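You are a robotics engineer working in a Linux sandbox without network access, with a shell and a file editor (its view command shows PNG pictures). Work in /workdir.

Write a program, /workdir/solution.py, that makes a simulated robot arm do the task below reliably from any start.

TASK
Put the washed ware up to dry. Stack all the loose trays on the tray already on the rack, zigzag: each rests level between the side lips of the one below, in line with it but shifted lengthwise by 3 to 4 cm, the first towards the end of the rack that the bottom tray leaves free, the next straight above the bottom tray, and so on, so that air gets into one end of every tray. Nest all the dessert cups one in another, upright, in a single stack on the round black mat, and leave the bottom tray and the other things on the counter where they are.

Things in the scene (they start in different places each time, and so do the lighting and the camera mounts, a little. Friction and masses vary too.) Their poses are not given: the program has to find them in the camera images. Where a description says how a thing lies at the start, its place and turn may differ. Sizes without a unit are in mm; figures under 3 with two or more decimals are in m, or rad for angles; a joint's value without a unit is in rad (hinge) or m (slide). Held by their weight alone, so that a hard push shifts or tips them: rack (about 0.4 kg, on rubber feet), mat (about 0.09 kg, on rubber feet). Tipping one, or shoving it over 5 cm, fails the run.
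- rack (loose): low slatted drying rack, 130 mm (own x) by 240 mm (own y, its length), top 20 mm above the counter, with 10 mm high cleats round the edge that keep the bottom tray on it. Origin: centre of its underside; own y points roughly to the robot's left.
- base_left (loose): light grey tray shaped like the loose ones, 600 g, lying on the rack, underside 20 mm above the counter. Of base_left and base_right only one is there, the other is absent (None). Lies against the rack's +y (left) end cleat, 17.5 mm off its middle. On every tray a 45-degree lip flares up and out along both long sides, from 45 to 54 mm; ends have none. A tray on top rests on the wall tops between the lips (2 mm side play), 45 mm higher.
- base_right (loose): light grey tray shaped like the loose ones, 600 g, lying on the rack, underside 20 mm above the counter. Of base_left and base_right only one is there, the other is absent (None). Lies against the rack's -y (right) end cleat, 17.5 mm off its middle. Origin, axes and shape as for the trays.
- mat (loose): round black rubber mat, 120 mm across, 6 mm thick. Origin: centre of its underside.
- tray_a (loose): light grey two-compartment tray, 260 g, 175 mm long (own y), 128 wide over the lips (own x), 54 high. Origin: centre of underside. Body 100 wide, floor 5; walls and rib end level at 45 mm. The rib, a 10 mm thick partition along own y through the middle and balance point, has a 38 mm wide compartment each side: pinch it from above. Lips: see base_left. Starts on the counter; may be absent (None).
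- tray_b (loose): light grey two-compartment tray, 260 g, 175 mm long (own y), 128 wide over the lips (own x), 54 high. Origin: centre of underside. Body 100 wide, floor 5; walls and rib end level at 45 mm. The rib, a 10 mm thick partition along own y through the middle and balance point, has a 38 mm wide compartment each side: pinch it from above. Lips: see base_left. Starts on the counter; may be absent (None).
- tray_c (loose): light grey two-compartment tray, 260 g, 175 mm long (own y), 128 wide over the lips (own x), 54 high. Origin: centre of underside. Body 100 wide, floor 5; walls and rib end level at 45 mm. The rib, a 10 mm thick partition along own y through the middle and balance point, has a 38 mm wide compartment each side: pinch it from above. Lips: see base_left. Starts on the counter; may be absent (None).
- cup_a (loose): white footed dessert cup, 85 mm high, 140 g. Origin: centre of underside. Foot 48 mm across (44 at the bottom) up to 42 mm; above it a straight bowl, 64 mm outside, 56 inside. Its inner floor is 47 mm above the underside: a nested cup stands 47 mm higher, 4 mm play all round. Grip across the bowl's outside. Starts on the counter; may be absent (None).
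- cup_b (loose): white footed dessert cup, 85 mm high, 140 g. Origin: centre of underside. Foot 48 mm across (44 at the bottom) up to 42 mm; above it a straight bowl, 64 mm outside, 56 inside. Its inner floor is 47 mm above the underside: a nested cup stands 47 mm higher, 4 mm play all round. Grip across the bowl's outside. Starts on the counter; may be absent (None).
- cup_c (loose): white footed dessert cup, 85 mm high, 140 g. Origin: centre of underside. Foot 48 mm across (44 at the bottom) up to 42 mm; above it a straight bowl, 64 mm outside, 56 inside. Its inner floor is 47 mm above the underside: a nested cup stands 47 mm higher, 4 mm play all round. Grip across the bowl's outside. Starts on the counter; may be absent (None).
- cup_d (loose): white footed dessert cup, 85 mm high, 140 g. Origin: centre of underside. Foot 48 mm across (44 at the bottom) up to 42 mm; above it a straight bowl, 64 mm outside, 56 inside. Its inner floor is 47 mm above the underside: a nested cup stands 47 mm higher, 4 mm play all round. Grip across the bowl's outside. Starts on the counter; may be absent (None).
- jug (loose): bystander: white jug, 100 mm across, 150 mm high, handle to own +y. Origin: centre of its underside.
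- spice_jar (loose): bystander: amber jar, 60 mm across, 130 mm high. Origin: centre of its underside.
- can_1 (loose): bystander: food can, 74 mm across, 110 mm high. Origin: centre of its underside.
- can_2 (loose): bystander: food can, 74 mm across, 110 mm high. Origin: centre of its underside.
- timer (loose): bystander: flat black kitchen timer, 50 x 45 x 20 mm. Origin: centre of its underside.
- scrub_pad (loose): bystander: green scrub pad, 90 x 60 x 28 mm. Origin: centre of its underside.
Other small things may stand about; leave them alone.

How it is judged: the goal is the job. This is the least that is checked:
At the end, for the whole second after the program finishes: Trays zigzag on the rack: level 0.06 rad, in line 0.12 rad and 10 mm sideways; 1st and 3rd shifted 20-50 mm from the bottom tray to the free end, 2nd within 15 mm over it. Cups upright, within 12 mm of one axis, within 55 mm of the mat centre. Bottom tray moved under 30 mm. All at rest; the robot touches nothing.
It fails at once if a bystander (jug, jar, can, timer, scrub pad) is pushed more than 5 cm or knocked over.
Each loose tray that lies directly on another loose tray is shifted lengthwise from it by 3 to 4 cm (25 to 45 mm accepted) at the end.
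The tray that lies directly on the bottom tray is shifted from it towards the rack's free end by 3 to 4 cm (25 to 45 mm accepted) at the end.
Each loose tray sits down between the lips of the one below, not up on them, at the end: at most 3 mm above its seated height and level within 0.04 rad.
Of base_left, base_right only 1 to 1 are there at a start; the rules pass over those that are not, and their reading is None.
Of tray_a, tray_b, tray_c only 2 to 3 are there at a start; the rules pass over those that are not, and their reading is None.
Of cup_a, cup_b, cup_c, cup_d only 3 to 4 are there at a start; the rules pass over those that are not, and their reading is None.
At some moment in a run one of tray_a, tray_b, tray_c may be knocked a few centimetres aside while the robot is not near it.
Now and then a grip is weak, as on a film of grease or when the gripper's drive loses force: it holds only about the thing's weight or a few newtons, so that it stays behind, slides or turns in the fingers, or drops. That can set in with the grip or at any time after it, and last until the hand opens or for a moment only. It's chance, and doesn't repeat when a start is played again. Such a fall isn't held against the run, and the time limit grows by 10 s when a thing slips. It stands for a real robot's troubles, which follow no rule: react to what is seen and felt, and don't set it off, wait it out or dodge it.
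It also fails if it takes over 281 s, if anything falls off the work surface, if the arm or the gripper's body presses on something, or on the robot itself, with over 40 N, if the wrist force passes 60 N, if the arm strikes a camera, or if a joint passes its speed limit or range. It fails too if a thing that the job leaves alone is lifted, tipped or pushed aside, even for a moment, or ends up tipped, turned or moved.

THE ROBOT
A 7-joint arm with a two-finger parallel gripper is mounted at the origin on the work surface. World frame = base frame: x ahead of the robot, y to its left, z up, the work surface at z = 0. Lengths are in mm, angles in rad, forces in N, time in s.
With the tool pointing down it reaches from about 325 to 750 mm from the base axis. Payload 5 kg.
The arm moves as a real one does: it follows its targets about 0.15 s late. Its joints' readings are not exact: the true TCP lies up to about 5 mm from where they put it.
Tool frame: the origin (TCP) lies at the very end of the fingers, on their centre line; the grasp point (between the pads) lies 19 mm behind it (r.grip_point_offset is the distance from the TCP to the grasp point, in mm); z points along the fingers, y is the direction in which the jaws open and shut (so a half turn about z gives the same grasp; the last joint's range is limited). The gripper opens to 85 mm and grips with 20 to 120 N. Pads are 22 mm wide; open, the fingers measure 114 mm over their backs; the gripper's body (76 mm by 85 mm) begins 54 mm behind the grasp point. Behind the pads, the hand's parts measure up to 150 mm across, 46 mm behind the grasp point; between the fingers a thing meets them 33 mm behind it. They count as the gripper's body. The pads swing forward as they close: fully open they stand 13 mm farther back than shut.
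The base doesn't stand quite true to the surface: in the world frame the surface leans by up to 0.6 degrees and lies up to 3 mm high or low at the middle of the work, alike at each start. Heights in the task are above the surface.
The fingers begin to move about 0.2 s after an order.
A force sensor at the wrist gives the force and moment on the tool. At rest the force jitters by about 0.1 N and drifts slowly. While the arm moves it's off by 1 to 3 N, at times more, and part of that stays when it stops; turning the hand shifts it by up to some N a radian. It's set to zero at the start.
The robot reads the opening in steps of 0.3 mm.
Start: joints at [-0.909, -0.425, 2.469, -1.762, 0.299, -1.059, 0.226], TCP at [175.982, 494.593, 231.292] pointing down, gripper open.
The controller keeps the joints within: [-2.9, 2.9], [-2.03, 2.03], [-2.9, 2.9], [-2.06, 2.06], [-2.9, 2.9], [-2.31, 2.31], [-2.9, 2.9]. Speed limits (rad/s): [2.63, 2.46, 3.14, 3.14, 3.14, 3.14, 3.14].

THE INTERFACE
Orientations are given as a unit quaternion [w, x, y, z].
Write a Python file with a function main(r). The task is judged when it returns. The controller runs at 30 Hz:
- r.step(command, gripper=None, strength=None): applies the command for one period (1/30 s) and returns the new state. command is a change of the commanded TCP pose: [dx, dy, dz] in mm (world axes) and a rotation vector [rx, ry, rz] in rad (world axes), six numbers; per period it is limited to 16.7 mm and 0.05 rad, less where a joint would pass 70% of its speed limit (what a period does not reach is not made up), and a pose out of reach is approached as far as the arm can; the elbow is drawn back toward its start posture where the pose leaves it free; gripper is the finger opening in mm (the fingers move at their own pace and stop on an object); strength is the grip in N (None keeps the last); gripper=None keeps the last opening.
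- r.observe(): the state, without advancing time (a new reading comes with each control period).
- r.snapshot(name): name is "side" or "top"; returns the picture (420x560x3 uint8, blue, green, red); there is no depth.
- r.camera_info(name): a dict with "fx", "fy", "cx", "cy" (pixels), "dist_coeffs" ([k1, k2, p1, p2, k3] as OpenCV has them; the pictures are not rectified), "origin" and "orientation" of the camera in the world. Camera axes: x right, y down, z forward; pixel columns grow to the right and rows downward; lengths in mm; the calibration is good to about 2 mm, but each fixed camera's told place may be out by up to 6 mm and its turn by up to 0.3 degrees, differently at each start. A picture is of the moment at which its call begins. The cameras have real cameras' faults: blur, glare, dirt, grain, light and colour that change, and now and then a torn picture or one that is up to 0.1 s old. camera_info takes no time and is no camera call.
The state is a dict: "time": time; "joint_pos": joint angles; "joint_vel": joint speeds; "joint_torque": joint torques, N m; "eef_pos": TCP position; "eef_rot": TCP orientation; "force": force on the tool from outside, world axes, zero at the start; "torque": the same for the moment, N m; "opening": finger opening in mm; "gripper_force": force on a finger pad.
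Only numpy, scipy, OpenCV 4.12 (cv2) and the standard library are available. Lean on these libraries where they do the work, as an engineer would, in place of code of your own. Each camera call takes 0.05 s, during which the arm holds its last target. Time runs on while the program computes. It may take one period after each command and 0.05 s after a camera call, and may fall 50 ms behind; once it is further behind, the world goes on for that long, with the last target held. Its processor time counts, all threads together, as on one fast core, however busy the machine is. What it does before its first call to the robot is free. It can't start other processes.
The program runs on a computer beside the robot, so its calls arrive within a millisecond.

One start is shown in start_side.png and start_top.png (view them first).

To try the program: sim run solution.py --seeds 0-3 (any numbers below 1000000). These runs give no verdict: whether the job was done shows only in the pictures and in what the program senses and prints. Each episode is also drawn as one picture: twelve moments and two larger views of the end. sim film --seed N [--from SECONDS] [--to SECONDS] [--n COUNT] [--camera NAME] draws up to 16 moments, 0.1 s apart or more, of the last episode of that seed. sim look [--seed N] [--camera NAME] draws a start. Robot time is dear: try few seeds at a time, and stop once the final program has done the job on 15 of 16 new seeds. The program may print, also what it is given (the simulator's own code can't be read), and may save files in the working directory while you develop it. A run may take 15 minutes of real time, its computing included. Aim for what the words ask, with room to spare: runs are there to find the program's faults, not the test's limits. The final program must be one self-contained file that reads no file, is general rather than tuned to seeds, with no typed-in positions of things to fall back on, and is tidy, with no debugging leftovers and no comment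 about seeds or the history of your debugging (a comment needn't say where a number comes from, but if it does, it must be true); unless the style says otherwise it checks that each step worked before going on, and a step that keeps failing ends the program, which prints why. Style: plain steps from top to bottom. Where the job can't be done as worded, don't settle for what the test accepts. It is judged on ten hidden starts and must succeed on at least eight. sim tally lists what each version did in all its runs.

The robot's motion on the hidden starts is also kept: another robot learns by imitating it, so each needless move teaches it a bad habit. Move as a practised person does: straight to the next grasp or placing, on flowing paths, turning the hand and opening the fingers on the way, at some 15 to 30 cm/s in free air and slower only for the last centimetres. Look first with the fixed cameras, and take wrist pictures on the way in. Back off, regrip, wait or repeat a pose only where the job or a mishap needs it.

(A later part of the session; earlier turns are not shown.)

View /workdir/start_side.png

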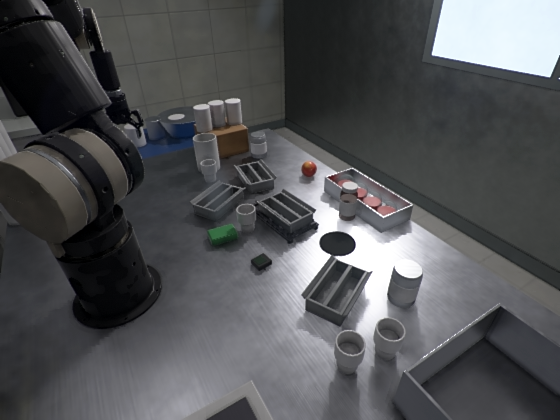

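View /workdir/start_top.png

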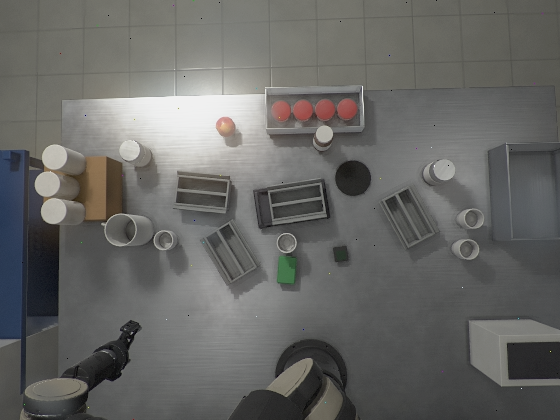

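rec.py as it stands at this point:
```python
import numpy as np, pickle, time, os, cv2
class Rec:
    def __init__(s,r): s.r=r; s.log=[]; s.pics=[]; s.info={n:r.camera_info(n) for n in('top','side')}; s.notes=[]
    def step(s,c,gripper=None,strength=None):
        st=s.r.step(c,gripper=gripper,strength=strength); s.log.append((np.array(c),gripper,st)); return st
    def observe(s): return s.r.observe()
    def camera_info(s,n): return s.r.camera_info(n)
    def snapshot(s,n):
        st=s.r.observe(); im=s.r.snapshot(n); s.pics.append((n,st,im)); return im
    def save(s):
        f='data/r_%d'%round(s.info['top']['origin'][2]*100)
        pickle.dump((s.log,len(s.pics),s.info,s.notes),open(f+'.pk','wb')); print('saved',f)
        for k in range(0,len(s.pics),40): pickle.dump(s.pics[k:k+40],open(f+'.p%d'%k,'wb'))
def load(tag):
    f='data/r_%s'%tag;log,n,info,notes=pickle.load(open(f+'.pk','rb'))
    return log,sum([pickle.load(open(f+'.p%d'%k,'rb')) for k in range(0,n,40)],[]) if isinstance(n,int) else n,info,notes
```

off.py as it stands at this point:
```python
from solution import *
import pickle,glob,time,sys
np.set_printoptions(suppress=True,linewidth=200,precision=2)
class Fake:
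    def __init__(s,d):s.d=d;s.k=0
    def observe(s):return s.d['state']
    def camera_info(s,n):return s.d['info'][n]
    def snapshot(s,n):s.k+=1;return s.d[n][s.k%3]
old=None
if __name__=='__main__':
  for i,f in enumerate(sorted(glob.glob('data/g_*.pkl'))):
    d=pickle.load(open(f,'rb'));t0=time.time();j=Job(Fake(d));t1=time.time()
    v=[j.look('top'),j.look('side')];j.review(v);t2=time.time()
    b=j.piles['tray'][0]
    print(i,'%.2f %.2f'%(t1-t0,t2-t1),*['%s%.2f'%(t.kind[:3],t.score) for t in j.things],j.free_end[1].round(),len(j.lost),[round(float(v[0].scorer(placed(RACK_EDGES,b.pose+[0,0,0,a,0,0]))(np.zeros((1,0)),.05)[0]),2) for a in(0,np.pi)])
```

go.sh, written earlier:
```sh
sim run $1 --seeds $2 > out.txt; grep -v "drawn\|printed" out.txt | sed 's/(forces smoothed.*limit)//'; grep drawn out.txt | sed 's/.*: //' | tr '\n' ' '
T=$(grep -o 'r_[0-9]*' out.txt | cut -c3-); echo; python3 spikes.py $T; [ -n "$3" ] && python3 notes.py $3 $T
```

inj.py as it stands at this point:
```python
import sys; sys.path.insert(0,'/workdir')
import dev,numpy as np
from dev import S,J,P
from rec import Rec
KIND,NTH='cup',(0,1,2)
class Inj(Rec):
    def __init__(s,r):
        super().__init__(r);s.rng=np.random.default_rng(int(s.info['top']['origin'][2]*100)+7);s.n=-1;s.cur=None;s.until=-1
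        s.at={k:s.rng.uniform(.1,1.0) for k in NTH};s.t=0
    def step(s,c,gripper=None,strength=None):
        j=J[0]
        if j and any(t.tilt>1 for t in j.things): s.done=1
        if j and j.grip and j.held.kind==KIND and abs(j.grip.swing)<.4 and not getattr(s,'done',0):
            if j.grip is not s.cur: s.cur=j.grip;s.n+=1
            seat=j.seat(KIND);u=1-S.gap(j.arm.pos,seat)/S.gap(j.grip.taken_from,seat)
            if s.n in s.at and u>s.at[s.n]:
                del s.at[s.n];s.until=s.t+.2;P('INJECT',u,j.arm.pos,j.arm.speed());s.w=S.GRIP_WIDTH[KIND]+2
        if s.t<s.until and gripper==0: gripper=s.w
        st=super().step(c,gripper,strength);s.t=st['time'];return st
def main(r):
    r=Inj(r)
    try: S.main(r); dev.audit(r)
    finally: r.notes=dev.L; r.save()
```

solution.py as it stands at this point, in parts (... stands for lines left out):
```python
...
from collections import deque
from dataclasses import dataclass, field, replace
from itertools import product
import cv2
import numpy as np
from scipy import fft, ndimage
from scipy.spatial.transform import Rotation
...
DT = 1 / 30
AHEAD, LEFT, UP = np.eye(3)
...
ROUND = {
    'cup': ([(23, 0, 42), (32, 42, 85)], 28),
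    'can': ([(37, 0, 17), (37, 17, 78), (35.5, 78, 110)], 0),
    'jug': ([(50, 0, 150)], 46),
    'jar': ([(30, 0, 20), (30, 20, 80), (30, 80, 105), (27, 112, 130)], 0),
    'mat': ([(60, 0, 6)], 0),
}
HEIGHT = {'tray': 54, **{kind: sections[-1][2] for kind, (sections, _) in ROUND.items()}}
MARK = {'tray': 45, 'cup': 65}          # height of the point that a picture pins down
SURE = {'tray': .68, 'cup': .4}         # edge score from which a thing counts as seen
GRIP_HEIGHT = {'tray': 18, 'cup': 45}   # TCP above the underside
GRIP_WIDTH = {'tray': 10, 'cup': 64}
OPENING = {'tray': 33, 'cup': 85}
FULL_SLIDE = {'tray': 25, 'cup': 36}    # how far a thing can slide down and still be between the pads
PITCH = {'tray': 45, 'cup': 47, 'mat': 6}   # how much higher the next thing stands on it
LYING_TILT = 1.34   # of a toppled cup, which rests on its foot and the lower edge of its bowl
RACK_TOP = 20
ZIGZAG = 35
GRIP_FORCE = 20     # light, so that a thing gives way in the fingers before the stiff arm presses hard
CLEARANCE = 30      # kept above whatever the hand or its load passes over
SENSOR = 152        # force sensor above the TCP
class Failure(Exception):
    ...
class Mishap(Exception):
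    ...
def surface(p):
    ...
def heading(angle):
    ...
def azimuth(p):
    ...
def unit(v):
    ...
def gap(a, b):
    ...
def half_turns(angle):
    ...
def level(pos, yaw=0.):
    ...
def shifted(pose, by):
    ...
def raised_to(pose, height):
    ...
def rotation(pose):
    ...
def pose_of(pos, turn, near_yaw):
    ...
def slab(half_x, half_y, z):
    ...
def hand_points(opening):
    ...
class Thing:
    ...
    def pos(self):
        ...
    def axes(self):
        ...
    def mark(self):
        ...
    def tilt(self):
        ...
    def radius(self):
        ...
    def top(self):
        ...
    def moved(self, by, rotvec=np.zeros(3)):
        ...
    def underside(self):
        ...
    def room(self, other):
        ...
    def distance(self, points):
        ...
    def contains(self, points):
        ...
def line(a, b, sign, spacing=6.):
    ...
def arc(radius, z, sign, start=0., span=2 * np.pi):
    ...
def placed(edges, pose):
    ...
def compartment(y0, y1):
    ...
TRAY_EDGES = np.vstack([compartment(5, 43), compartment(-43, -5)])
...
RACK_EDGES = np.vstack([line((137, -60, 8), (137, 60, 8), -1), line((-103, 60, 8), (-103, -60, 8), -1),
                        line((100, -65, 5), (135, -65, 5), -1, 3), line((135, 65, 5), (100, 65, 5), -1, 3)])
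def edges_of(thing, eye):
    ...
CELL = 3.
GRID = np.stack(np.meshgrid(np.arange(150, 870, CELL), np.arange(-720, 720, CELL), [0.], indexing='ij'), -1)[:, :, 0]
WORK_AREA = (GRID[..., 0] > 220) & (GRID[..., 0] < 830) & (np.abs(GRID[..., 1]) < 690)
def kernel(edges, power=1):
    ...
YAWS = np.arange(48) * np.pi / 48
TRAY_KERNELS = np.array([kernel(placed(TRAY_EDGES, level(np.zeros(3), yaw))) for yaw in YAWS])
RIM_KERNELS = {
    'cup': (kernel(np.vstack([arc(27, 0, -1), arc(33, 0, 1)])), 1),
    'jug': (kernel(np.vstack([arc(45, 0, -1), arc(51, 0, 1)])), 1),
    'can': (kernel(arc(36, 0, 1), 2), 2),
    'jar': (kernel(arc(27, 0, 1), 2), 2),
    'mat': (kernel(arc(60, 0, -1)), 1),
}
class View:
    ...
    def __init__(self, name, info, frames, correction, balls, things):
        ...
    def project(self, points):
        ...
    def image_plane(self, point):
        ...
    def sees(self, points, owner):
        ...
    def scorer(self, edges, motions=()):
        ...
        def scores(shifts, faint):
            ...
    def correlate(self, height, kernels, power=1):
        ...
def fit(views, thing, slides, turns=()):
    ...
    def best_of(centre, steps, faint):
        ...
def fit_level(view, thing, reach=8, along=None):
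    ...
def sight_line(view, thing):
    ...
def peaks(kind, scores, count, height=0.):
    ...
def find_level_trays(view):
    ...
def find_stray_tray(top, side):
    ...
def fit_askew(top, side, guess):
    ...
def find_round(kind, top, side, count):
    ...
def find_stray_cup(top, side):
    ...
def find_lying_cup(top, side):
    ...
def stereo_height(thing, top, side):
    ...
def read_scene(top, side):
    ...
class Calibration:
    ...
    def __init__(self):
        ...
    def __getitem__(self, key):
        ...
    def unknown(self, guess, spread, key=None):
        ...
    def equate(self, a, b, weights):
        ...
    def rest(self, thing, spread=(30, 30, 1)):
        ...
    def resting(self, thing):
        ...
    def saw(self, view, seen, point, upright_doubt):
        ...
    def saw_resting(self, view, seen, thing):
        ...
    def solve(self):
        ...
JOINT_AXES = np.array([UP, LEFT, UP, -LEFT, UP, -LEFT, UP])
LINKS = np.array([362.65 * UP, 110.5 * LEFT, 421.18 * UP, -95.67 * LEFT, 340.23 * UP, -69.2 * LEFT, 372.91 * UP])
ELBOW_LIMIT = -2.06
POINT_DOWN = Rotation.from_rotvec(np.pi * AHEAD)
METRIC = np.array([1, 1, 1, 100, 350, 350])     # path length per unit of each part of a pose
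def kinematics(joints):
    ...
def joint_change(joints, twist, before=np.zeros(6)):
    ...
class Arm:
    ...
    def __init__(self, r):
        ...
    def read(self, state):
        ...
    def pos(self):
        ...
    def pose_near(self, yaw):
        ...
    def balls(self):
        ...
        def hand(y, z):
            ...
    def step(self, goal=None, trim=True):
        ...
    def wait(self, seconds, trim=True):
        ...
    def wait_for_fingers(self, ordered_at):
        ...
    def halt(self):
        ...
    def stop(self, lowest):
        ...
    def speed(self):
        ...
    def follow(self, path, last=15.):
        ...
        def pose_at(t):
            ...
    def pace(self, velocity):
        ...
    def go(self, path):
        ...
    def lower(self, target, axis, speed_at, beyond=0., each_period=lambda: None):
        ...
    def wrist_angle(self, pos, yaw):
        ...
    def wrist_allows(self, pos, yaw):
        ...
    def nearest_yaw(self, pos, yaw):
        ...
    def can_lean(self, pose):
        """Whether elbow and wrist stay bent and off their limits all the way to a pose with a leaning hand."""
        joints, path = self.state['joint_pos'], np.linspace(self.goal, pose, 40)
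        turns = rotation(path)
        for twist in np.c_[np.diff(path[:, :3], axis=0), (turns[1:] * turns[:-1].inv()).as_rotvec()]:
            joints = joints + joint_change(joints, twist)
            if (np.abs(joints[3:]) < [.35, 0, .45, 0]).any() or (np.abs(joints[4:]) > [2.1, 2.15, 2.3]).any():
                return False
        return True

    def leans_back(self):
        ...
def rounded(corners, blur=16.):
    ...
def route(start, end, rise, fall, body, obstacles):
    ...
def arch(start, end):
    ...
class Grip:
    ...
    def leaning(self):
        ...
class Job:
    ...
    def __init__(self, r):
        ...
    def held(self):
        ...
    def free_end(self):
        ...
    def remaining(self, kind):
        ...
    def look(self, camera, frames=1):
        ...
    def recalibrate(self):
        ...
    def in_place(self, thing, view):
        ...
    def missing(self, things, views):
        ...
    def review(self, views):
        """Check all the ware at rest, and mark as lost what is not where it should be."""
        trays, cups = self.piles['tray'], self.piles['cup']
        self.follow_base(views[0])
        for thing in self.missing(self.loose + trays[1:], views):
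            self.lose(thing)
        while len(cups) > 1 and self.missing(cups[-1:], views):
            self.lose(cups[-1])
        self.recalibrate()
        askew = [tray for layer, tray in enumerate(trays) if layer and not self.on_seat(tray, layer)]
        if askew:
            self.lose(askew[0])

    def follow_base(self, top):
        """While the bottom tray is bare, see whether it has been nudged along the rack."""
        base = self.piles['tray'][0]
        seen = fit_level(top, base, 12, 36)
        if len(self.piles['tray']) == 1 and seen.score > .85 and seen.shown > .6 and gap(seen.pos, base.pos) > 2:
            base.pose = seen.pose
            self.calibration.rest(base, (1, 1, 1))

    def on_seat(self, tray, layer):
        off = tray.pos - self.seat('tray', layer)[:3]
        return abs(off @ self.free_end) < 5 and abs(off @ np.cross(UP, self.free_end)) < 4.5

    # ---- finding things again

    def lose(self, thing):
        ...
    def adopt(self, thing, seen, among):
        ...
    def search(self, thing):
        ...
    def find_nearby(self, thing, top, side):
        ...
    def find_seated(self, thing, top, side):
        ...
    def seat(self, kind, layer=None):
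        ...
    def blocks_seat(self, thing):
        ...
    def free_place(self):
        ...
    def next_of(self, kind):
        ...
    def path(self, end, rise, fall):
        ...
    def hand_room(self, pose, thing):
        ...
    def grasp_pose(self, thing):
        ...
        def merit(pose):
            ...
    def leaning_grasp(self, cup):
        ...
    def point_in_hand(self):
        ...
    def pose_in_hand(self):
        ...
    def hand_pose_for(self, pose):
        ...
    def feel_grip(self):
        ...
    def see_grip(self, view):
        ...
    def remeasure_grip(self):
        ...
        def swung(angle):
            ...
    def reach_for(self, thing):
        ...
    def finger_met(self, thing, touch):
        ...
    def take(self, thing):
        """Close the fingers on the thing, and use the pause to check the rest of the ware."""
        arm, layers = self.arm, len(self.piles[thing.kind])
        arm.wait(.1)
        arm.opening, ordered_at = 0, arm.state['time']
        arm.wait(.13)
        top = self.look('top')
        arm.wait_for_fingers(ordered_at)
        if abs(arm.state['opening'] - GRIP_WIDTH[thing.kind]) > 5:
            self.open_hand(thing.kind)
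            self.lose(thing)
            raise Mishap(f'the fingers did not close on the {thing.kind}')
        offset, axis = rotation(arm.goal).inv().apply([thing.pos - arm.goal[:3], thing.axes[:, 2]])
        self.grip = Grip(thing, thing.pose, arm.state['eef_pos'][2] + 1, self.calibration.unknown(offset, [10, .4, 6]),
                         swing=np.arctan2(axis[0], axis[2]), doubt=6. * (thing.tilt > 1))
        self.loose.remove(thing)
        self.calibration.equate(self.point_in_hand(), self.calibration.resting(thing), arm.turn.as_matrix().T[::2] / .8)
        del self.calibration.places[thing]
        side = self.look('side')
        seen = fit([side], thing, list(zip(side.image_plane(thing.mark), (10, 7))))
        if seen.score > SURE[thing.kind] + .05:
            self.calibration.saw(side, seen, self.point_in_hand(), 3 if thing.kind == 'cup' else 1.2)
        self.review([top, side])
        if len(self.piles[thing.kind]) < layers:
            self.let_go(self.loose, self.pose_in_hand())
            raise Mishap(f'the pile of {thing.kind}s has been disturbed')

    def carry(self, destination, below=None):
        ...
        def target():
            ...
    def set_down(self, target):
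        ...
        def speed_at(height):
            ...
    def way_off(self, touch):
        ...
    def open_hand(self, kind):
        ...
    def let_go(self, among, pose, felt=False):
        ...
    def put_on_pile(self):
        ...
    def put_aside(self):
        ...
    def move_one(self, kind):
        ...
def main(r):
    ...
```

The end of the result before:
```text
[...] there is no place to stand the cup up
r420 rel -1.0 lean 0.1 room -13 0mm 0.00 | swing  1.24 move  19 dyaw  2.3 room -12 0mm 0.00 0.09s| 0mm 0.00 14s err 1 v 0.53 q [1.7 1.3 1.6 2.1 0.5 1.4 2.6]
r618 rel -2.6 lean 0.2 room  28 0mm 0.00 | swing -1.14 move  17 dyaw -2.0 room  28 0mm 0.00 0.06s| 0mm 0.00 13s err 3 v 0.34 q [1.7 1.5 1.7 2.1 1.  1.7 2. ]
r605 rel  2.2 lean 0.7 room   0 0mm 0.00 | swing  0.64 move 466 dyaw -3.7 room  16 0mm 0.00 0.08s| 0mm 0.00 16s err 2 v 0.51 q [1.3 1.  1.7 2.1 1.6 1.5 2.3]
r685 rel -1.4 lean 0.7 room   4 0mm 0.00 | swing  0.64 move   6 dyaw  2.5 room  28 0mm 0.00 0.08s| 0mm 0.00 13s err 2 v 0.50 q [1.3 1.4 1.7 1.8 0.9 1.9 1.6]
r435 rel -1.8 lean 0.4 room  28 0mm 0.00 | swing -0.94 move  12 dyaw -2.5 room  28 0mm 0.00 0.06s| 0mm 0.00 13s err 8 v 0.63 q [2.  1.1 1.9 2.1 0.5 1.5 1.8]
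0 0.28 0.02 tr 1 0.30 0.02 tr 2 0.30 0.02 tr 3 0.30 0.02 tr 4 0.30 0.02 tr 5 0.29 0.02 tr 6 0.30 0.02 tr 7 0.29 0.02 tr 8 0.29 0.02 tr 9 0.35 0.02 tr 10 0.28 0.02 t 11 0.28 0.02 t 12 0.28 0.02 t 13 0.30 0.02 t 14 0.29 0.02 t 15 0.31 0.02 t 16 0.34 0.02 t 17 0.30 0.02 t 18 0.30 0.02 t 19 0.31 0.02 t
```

```bash
cd /workdir && sed -i 's/< \[.35, 0, .45, 0\]).any() or (np.abs(joints\[4:\]) > \[2.1, 2.15, 2.3\])/< [.35, 0, .1, 0]).any() or (np.abs(joints[4:]) > [2.2, 2.1, 2.4])/' solution.py && OMP_NUM_THREADS=1 python3 surr2.py | grep -v "[012]mm 0.00 | .* [012]mm 0.00 0.*| 0mm"
sed -i "s/^KIND,NTH=.*/KIND,NTH='tray',(0,1)/" inj.py; sed -i 's/s.w=S.GRIP_WIDTH\[KIND\]+2/s.w=S.GRIP_WIDTH[KIND]+3/' inj.py; rm -f data/r_*.p[0-9]*; bash go.sh inj.py 10-13 x | grep -v "lower None\|took\|see_grip\|REACH cup"
```

```text
r402 rel  2.6 lean 0.6 room  28 18mm 0.01 | swing -0.74 move   8 dyaw  2.5 room  28 0mm 0.00 0.07s| 0mm 0.00 22s err 30 v 0.60 q [1.8 1.7 1.8 2.1 2.  1.4 2.8]
r415 rel -2.8 lean 0.6 room  28 50mm 0.02 | swing -0.74 move  14 dyaw -1.7 room  28 1mm 0.00 0.07s| 0mm 0.00 17s err 69 v 0.68 q [1.3 1.5 1.8 2.1 2.2 1.5 2.2]
there is no place to stand the cup up
r683 rel -1.3 lean 0.7 room  28 1mm 0.00 | swing -0.64 move 384 dyaw -3.4 room   1 46mm 0.02 0.06s| 0mm 0.00 34s err 49 v 0.45 q [1.9 1.5 2.  1.8 1.3 2.3 1.8]
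r678 rel -0.8 lean 0.4 room  -2 10mm 0.00 | swing  0.94 move  12 dyaw  2.5 room  23 7mm 0.00 0.08s| 0mm 0.00 29s err 37 v 0.70 q [1.1 1.6 2.1 1.8 1.4 2.2 1.7]
seed 10: ran (73.42 s, 1.8 s of it while the program computed)
  peaks : {'wrist_N': 20.26, 'joint_speed': 0.67}
    24.6 s: the cup slid in the fingers
    37.9 s: the tray slipped out of the fingers
    48.0 s: the tray slipped out of the fingers
    Done: 3 cups nested, 2 trays stacked.
    AUDIT (0 0.0 0.000 s0.00 v0.00) (36 2.6 -0.017 s0.98 v0.24) (1 2.4 0.008 s0.97 v1.00) cups [2.2 1.7 6.1] [ 2.6  1.6 53.3] [  0.2   3.5 100.5] [ 0.4 -0.   0. ] 0.76
    saved data/r_136926
seed 11: ran (84.03 s, 2.04 s of it while the program computed)
  peaks : {'wrist_N': 19.98, 'joint_speed': 0.67}
    37.4 s: the tray slipped out of the fingers
    48.6 s: the tray slipped out of the fingers
    Done: 3 cups nested, 3 trays stacked.
    AUDIT (0 0.0 0.000 s0.00 v0.00) (34 -0.8 0.000 s0.00 v0.00) (-1 -1.0 0.000 s0.96 v0.27) (36 -2.5 0.004 s0.97 v1.00) cups [-2.4 -0.6  6.1] [-2.3 -1.3 53.5] [ -0.7  -2.5 100.8] [5.2 5.3 0. ] 0.66
    saved data/r_138270
seed 12: ran (81.85 s, 1.9 s of it while the program computed)
  peaks : {'wrist_N': 16.05, 'joint_speed': 0.67}
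    37.6 s: the tray slipped out of the fingers
    47.6 s: the tray slipped out of the fingers
    Done: 3 cups nested, 3 trays stacked.
    AUDIT (0 0.0 0.000 s0.00 v0.00) (35 0.6 0.000 s0.00 v0.00) (-3 2.2 0.004 s0.99 v0.24) (35 1.9 0.000 s0.98 v1.00) cups [-0.3  0.7  6.4] [-0.4  0.8 53.6] [ -0.8   1.5 100.9] [-0.2  0.2  0. ] 0.68
    saved data/r_135408
seed 13: ran (90.13 s, 1.69 s of it while the program computed)
  peaks : {'wrist_N': 20.27, 'joint_speed': 0.67}
    44.4 s: the tray slipped out of the fingers
    54.0 s: the tray slipped out of the fingers
    Done: 4 cups nested, 3 trays stacked.
    AUDIT (0 0.0 0.000 s0.00 v0.00) (33 2.7 0.000 s0.00 v0.00) (-1 8.7 0.008 s0.84 v0.24) (34 4.3 0.000 s0.98 v1.00) cups [2.4 2.9 6.2] [ 2.3  4.  53.2] [  2.1   4.3 100.2] [  1.3   5.  147.3] [-0.2  0.2  0. ] 0.76
    saved data/r_137755
4 run
/workdir/pics/film_51_10.png /workdir/pics/film_51_11.png /workdir/pics/film_51_12.png /workdir/pics/film_51_13.png 
136926: 6.2:21N/0.62(v2) 9.2:22N/1.71(v7) 12.8:19N/0.51(v1) 16.5:19N/0.52(v5) 22.4:21N/0.86(v2) 29.1:13N/0.31(v6) 34.5:11N/0.65(v1) 46.1:6N/0.95(v1) 56.3:8N/0.80(v3) 59.0:11N/0.35(v3) 63.1:9N/0.39(v2) 67.3:3N/0.54(v5) 
138270: 7.3:13N/0.31(v2) 10.8:21N/0.72(v5) 15.3:23N/0.68(v2) 19.2:13N/0.48(v5) 25.1:7N/0.13(v7) 31.0:21N/0.79(v5) 35.6:11N/1.00(v1) 46.1:12N/0.44(v2) 57.3:7N/1.09(v3) 59.8:14N/0.39(v4) 64.6:9N/0.85(v4) 69.2:4N/0.24(v4) 73.5:6N/0.59(v4) 77.4:6N/0.44(v4) 
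135408: 7.0:17N/0.40(v3) 9.7:16N/0.81(v5) 14.4:27N/0.70(v1) 18.3:14N/0.52(v4) 24.7:10N/0.59(v4) 30.7:10N/0.26(v5) 35.6:11N/0.44(v1) 45.8:9N/0.63(v2) 56.1:9N/1.05(v1) 58.9:10N/0.29(v4) 63.1:6N/0.79(v6) 66.9:6N/0.26(v4) 71.3:7N/0.29(v3) 75.2:15N/0.53(v4) 
137755: 6.8:12N/0.48(v6) 9.8:21N/0.88(v5) 14.0:19N/0.60(v3) 18.1:20N/0.53(v4) 22.5:26N/0.75(v1) 26.9:12N/0.21(v4) 32.4:14N/0.57(v7) 37.9:9N/0.28(v4) 42.5:9N/0.43(v2) 52.0:5N/0.37(v2) 62.4:8N/0.21(v1) 65.9:3N/0.25(v2) 69.9:6N/1.06(v3) 73.6:3N/0.37(v5) 79.1:11N/0.39(v1) 83.8:2N/0.22(v0) 
136926 24.0 z158 op 62.327999999999996 62.034 [22.1 22.1 22.1 22.1 25.9 29.4 15.3 10.9 30.5 30.5 30.5 30.5 30.5 30.5 30.5 30.5] [-1.4 -1.8 -1.9 -1.6 -0.7 -1.3 -0.4 -0.9 -1.4 -1.2 -1.2 -0.2]
== 136926
9.2 lower [-5.4  1.  21.6] [ 0.2 -0.1  1.4]
16.6 lower [-1.2  0.5 15.3] [0.  0.2 0.1]
22.4 LOSE tray [480.4 371.3   0.3]
24.6 REMEASURE [  1.7  -0.  -49.8] -0.06 4.00
29.1 lower [ 0.3 -0.4  8.4] [-0.1 -0.4  1.3]
29.5 SEARCH
29.5 ADOPT True tray [522.3 360.6   1. ] [0.59, 0.0, 0.0] 0.99
29.5 REACH tray [ 341.6 -261.2    1.4] [1.29, 0.0, 0.0]
37.2 INJECT 0.72 [494.3 -12.7 129.9] 148.92
37.5 LOSE tray [510.2  18.2  10. ]
37.9 SEARCH
41.1 ADOPT True tray [511.6  29.3  74.8] [0.9, 0.0, 0.0] 0.98
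41.1 REACH tray [511.6  29.3  74.8] [0.9, 0.0, 0.0]
47.3 INJECT 0.90 [542.   85.2 129.4] 55.39
47.5 LOSE tray [543.1  91.   10. ]
48.0 SEARCH
51.3 ADOPT True tray [541.4  93.4  67.1] [1.49, 0.0, 0.0] 0.97
51.3 REACH tray [541.4  93.4  67.1] [1.49, 0.0, 0.0]
58.9 lower [-1.2 -0.2  6.5] [-0.   0.1  0.4]
59.3 REACH tray [523.3 360.    1. ] [0.59, 0.0, 0.0]
67.2 lower [-0.8  0.6  5.2] [ 0.1  0.  -0.3]
== 138270
10.8 lower [-2.6  1.4 16.9] [0.  0.3 0.6]
19.2 lower [-1.2  0.8 14.2] [ 0.  -0.2  1.2]
25.1 LOSE tray [643.6 264.1   1.5]
31.0 lower [-0.6  0.2 14.2] [0.2 0.  0.9]
31.4 SEARCH
31.4 ADOPT True tray [692.8 278.8   1.9] [2.36, 0.0, 0.0] 0.97
31.4 REACH tray [ 495.8 -357.3    1.9] [1.95, 0.0, 0.0]
36.7 INJECT 0.11 [ 511.4 -318.2  193.4] 138.87
37.0 LOSE tray [ 519.4 -296.1   10. ]
37.4 SEARCH
40.7 ADOPT True tray [ 548.1 -291.     5.9] [1.96, 0.0, 0.0] 0.97
40.7 REACH tray [414.9 178.3   0.3] [0.7, 0.0, 0.0]
47.9 INJECT 0.94 [607.7  -1.3 131.8] 66.54
48.1 LOSE tray [616.9  -9.8  10. ]
48.6 SEARCH
52.0 ADOPT True tray [614.8  -5.3  67.8] [1.41, 0.0, 0.0] 0.87
52.0 REACH tray [614.8  -5.3  67.8] [1.41, 0.0, 0.0]
59.8 lower [-2.3  0.4  8.8] [-0.   0.   0.4]
60.2 REACH tray [ 547.9 -291.3    5.9] [1.96, 0.0, 0.0]
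69.2 lower [-0.7 -0.6  5.7] [ 0.2  0.  -0.2]
69.6 REACH tray [693.2 278.8   2. ] [2.36, 0.0, 0.0]
77.4 lower [-0.9 -0.1  6. ] [ 0.  -0.2  0.8]
== 135408
9.8 lower [-3.2  2.7 15.8] [0.  0.5 1.5]
18.3 lower [-1.3  1.5 15.3] [-0.  -0.1  1.3]
18.7 LOSE tray [504.4 274.    0.1]
30.7 lower [0.1 0.9 9.4] [0.1 0.  1.1]
31.1 SEARCH
31.1 ADOPT True tray [560.9 284.    1.3] [1.14, 0.0, 0.0] 0.98
31.1 REACH tray [ 408.  -288.     1.5] [0.19, 0.0, 0.0]
36.9 INJECT 0.39 [ 482.6 -195.7  128.4] 276.55
37.1 LOSE tray [ 522.  -143.7   10. ]
37.6 SEARCH
40.7 ADOPT True tray [ 546.6 -119.4   71.1] [1.1, 0.02, 0.13] 0.97
40.7 REACH tray [ 546.6 -119.4   71.1] [1.1, 0.02, 0.13]
46.8 INJECT 0.75 [583.8 -64.4 134.4] 81.13
47.1 LOSE tray [594.5 -46.7  10. ]
47.6 SEARCH
50.9 ADOPT True tray [591.8 -43.7  65.9] [1.49, 0.0, 0.0] 0.97
50.9 REACH tray [591.8 -43.7  65.9] [1.49, 0.0, 0.0]
58.9 lower [-2.4  0.6  8.4] [ 0.1  0.  -0.6]
59.3 REACH tray [684.9 198.6   2.2] [2.7, 0.0, 0.0]
66.9 lower [-1.3 -0.4  6.1] [ 0.  -0.1  0.8]
67.3 REACH tray [561.4 284.    1.4] [1.14, 0.0, 0.0]
75.3 lower [-0.9  0.1  6.1] [ 0.1  0.  -0.3]
== 137755
9.8 lower [-2.2  1.8 15.9] [-0.1  0.4  0.7]
18.1 lower [-1.2  0.8 17.9] [-0.   0.3  0.3]
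26.9 lower [-0.2  0.8 11.4] [ 0.1 -0.2  0.6]
37.9 lower [-0.2  0.5  9.8] [0.2 0.  0. ]
38.3 REACH tray [ 436.7 -215.2    1.7] [1.37, 0.0, 0.0]
43.7 INJECT 0.19 [ 480.9 -166.6  103. ] 134.59
43.9 LOSE tray [ 500.6 -144.5   10. ]
44.4 SEARCH
47.6 ADOPT True tray [ 521.  -111.9    1.9] [2.37, 0.0, 0.0] 0.97
47.6 REACH tray [616.4 235.1   1.6] [-0.02, 0.0, 0.0]
53.3 INJECT 0.46 [640.6 148.6 131.7] 153.61
53.5 LOSE tray [648.1 114.1  10. ]
54.0 SEARCH
57.4 ADOPT True tray [675.3 321.    2.9] [1.44, 0.0, 0.0] 0.95
57.4 REACH tray [ 521.9 -111.5    1.8] [2.37, 0.0, 0.0]
65.8 lower [-0.6 -0.2  4.6] [0.2 0.4 1.1]
66.2 REACH tray [675.6 320.8   2.9] [1.44, 0.0, 0.0]
73.7 lower [-0.9 -0.1  4.6] [ 0.  -0.1  1. ]
74.1 REACH tray [337.5 317.8   0.6] [0.41, 0.0, 0.0]
83.6 lower [-0.9 -0.4  6. ] [ 0.2 -0.   0.4]
```

```bash
cd /workdir && cat > ends.py <<'E'
from rec import load
import cv2,numpy as np,sys
rows=[]
for tag in sys.argv[1:]:
    log,pics,info,_=load(tag)
    T=np.median([p[2] for p in pics if p[0]=='top'][-3:],0).astype(np.uint8);S=np.median([p[2] for p in pics if p[0]=='side'][-3:],0).astype(np.uint8)
    rows.append(np.hstack([cv2.resize(T[120:260,160:420],None,fx=3.5,fy=3.5,interpolation=2),cv2.resize(S[130:270,190:430],None,fx=3.5,fy=3.5,interpolation=2)]))
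cv2.imwrite('pics/a.png',(255*(np.vstack(rows)/255.)**.75).astype(np.uint8))
E
python3 ends.py 138270 137755 136926
```

View /workdir/pics/a.png

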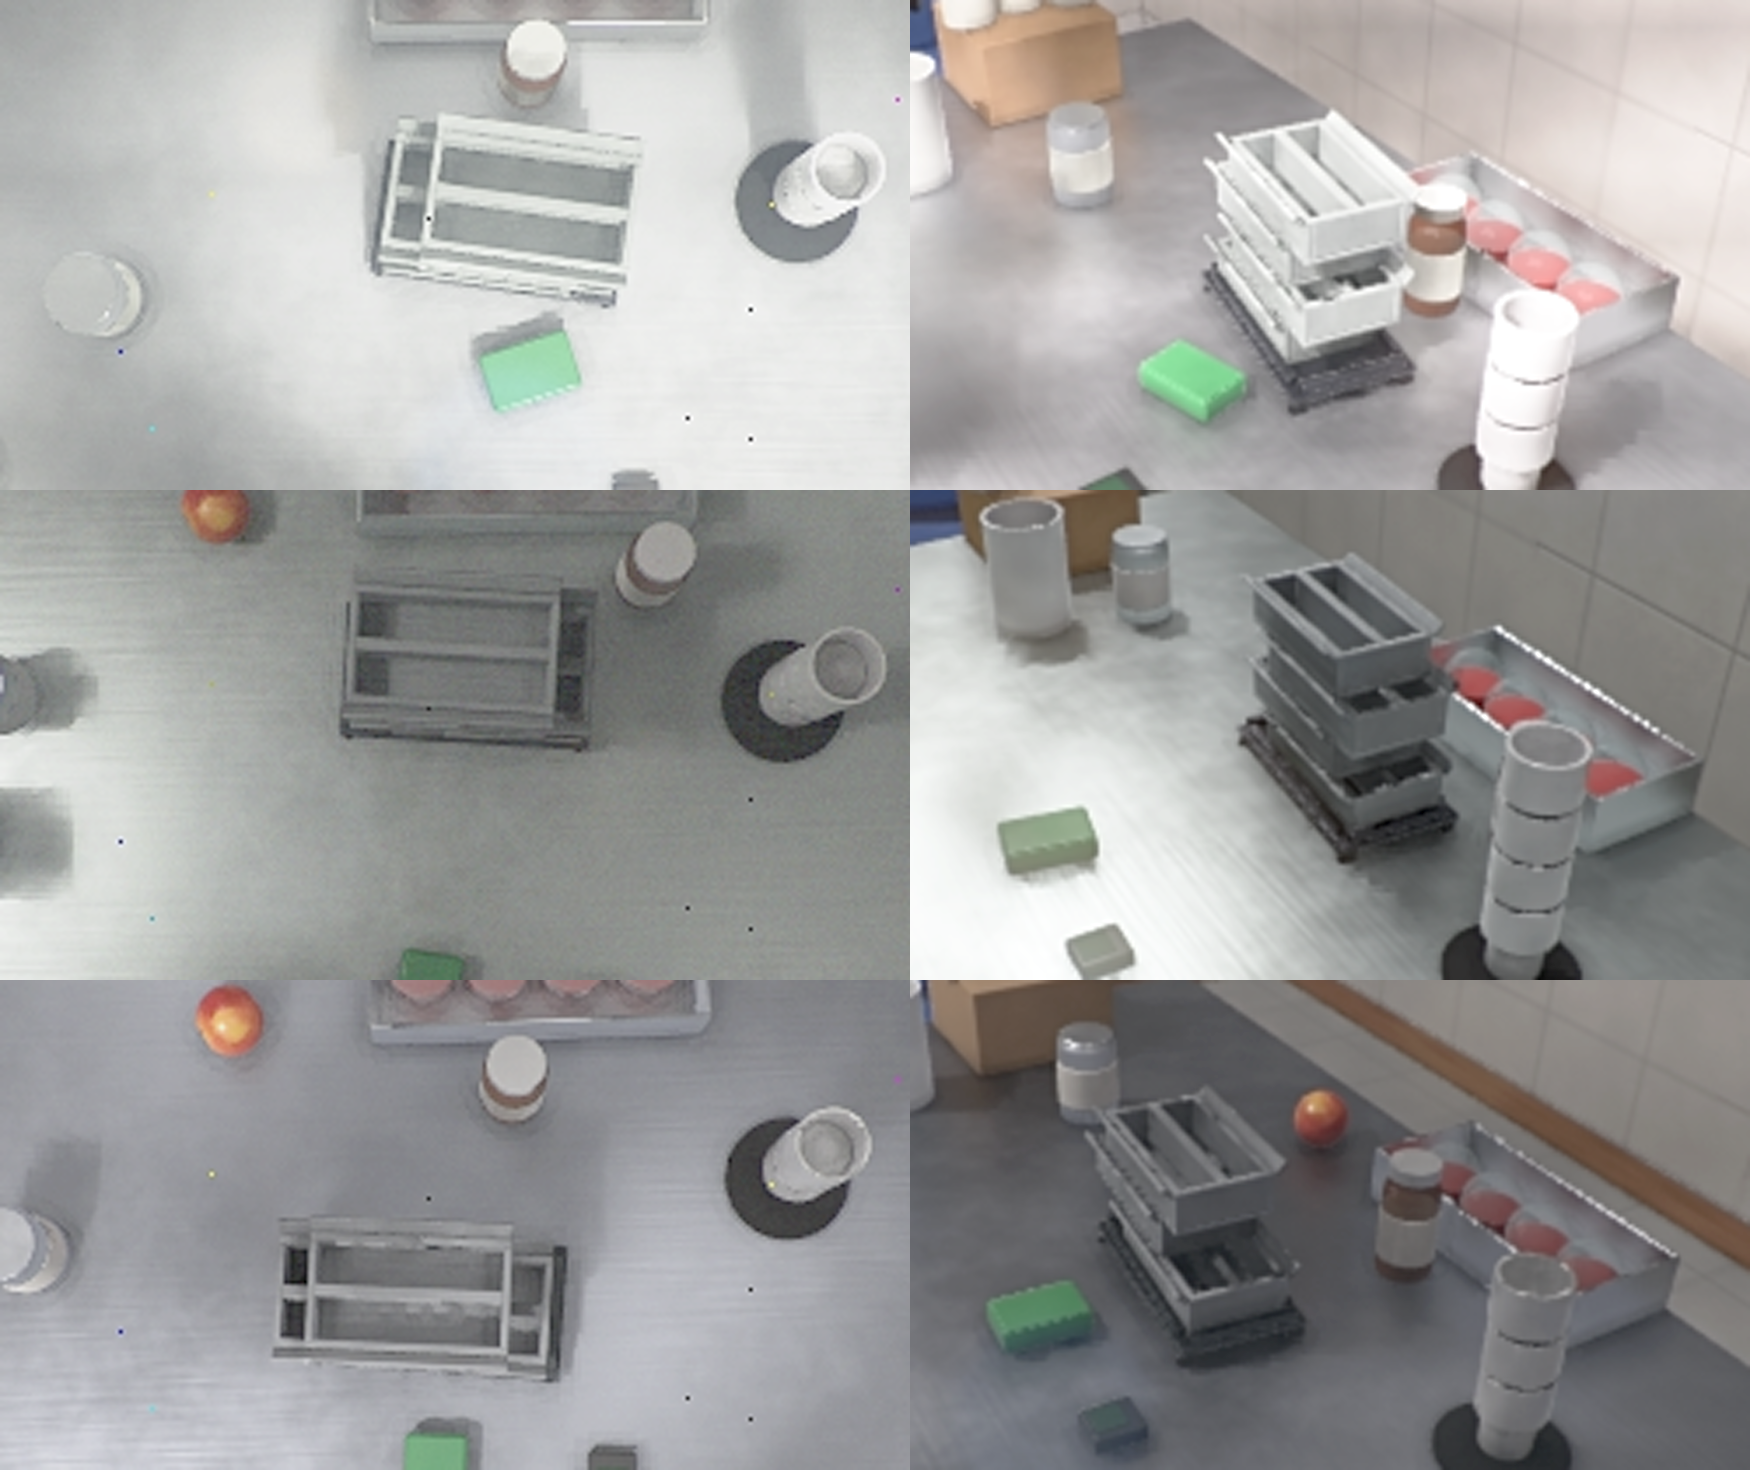

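```bash
cd /workdir && python3 - <<'E'
s=open('solution.py').read()
def rep(a,b,n=1):
    global s
    assert s.count(a)==n,(a,s.count(a)); s=s.replace(a,b)
rep("doubt=6. * (thing.tilt > 1))","doubt=6. * (thing.pos[2] > surface(thing.pos) + 3))")
rep('''        while len(cups) > 1 and self.missing(cups[-1:], views):
            self.lose(cups[-1])
''','''        while len(cups) > 1 and self.missing(cups[-1:], views) and not self.follow(cups[-1], views[0], 12):
            self.lose(cups[-1])
''')
rep('''        self.follow_base(views[0])
''','''        if len(trays) == 1:
            self.follow(trays[0], views[0], 36)
''')
i=s.index("    def follow_base(");j=s.index("    def on_seat(")
s=s[:i]+'''    def follow(self, thing, top, reach):
        """Allow for a pile having been nudged. Returns whether its top thing is seen within reach."""
        seen = fit_level(top, thing, 12, reach)
        found = seen.score > SURE[thing.kind] + .17 and seen.shown > .6
        if found and gap(seen.pos, thing.pos) > 2:
            thing.pose = seen.pose
            self.calibration.rest(thing, (1, 1, 1))
        return found

'''+s[j:]
rep("< [.35, 0, .1, 0])","< [.35, 0, .25, 0])")
open('solution.py','w').write(s)
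E
cat grab.py; mkdir -p data/old_g; cp data/g_*.pkl data/old_g/; sed "s#g_%#h_%#" grab.py > grab2.py; sim run grab2.py --seeds 20-43 | grep -c ran; ls data/h_* | wc -l
```

```text
import numpy as np, cv2, pickle, os, time
def main(r):
    s=r.observe()
    d={'state':s,'info':{n:r.camera_info(n) for n in('top','side')},'top':[],'side':[]}
    for i in range(3):
        for n in('top','side'):
            d[n].append(r.snapshot(n))
    pickle.dump(d,open('data/g_%d_%d.pkl'%(time.time()*1000,os.getpid()),'wb'))
24
24
```

```bash
cd /workdir && cat > off2.py <<'E'
from off import *
import solution as S
fr=S.find_round;C=[]
def f(*a):o=fr(*a);C.extend(o);return o
S.find_round=f
out=[]
for i,fn in enumerate(sorted(glob.glob('data/%s_*.pkl'%sys.argv[1]))):
    d=pickle.load(open(fn,'rb'));C.clear()
    try:j=Job(Fake(d))
    except Failure as e:print(i,'FAIL',e);continue
    v=[j.look('top'),j.look('side')];j.review(v);b=j.piles['tray'][0]
    cups=[t for t in j.things if t.kind=='cup']
    free=max([c.score for c in C if c.kind=='cup' and all(t.distance(c.pos)>22 for t in j.things)],default=0)
    on_other=max([c.score+.08-(t.score-{'mat':.1,'jug':-.2,'can':0,'jar':.15}[t.kind]) for c in C if c.kind=='cup' for t in j.things if t.kind in('can','jar','jug') and t.distance(c.pos)<22],default=-1)
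    on_cup=max([c.score-{'mat':.1,'jug':-.2,'can':0,'jar':.15}[c.kind]-t.score-.08 for c in C if c.kind!='cup' for t in cups if t.distance(c.pos)<22],default=-1)
    print(i,''.join(sorted(t.kind[0].upper() if t.kind in('cup','tray') else t.kind[1] for t in j.things)),'mincup %.2f free %.2f cup-on-other %.2f other-on-cup %.2f mintray %.2f'%(min(c.score for c in cups),free,on_other,on_cup,min(t.score for t in j.things if t.kind=='tray')),len(j.lost),[round(float(v[0].scorer(placed(RACK_EDGES,b.pose+[0,0,0,a,0,0]))(np.zeros((1,0)),.05)[0]),2) for a in(0,np.pi)])
    im=d['top'][0].copy()
    for t in j.things:
        u=v[0].project(t.mark).astype(int);cv2.putText(im,{'cup':'C','tray':'B' if t is b else 'T','can':'n','jar':'r','jug':'g','mat':'m'}[t.kind],(u[0]-5,u[1]+5),0,.5,(0,0,255) if t.kind in('cup','tray') else (255,100,0),2)
    cv2.arrowedLine(im,v[0].project(b.mark).astype(int),v[0].project(b.mark+150*j.free_end).astype(int),(0,255,255),1);cv2.putText(im,str(i),(65,115),0,.6,(0,255,0),2)
    out.append(im[95:320,60:530])
cv2.imwrite('pics/a.png',np.vstack([np.hstack(out[i:i+4]) for i in range(0,len(out)//4*4,4)]))
E
OMP_NUM_THREADS=1 python3 off2.py h
```

View /workdir/pics/a.png

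```text
0 CCCTTTaaaau mincup 0.72 free 0.26 cup-on-other -0.10 other-on-cup -0.30 mintray 0.97 0 [0.98, 0.06]
1 CCCCTTTTaaaau mincup 0.73 free 0.20 cup-on-other -0.10 other-on-cup -0.31 mintray 0.98 0 [0.89, 0.02]
2 CCCCTTTaaaau mincup 0.74 free 0.18 cup-on-other -0.15 other-on-cup -0.28 mintray 0.97 0 [0.14, 0.0]
3 CCCTTTTaaaau mincup 0.73 free 0.24 cup-on-other -0.20 other-on-cup -0.33 mintray 0.96 0 [0.94, 0.26]
4 CCCTTTaaaau mincup 0.84 free 0.00 cup-on-other -0.09 other-on-cup -0.34 mintray 0.98 0 [0.85, 0.05]
5 CCCCTTTaaaau mincup 0.53 free 0.22 cup-on-other -0.13 other-on-cup -0.15 mintray 0.98 0 [0.95, 0.33]
6 CCCCTTTTaaaau mincup 0.68 free 0.28 cup-on-other -0.18 other-on-cup -0.26 mintray 0.94 0 [0.97, 0.24]
7 CCCTTTaaaau mincup 0.69 free 0.40 cup-on-other -0.14 other-on-cup -0.25 mintray 0.98 0 [0.79, 0.01]
8 CCCCTTTaaaau mincup 0.62 free 0.38 cup-on-other -0.16 other-on-cup -0.24 mintray 0.98 0 [0.97, 0.33]
9 CCCTTTTaaaau mincup 0.64 free 0.00 cup-on-other -0.17 other-on-cup -0.21 mintray 0.98 0 [0.94, 0.19]
10 CCCCTTTTaaaau mincup 0.64 free 0.00 cup-on-other -0.10 other-on-cup -0.19 mintray 0.98 0 [0.97, 0.3]
11 CCCTTTTaaaau mincup 0.55 free 0.26 cup-on-other -0.19 other-on-cup -0.16 mintray 0.96 0 [0.97, 0.23]
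12 FAIL could not find the mat and at least three cups
13 FAIL could not find the mat and at least three cups
14 CCCCTTTTaaaau mincup 0.64 free 0.25 cup-on-other -0.14 other-on-cup -0.21 mintray 0.97 0 [0.94, 0.3]
15 CCCTTTTaaaau mincup 0.55 free 0.21 cup-on-other -0.15 other-on-cup -0.07 mintray 0.92 0 [0.94, 0.09]
16 CCCTTTaaaau mincup 0.77 free 0.29 cup-on-other -0.03 other-on-cup -0.34 mintray 0.98 0 [0.81, 0.14]
17 CCCTTTTaaaau mincup 0.85 free 0.00 cup-on-other -0.11 other-on-cup -0.36 mintray 0.98 0 [0.91, 0.17]
18 CCCTTTaaaau mincup 0.85 free 0.00 cup-on-other -0.10 other-on-cup -0.42 mintray 0.99 0 [0.93, 0.24]
19 CCCCTTTaaaau mincup 0.68 free 0.00 cup-on-other -0.15 other-on-cup -0.27 mintray 0.96 0 [0.95, 0.06]
20 CCCTTTaaaau mincup 0.74 free 0.26 cup-on-other -0.17 other-on-cup -0.31 mintray 0.97 0 [0.81, 0.04]
21 CCCTTTTaaaau mincup 0.77 free 0.29 cup-on-other -0.09 other-on-cup -0.32 mintray 0.96 0 [0.95, 0.04]
22 CCCCTTTTaaaau mincup 0.57 free 0.00 cup-on-other -0.05 other-on-cup -0.23 mintray 0.98 0 [0.93, -0.07]
23 CCCCTTTTaaaau mincup 0.75 free 0.00 cup-on-other -0.22 other-on-cup -0.30 mintray 0.91 0 [0.95, 0.42]
```

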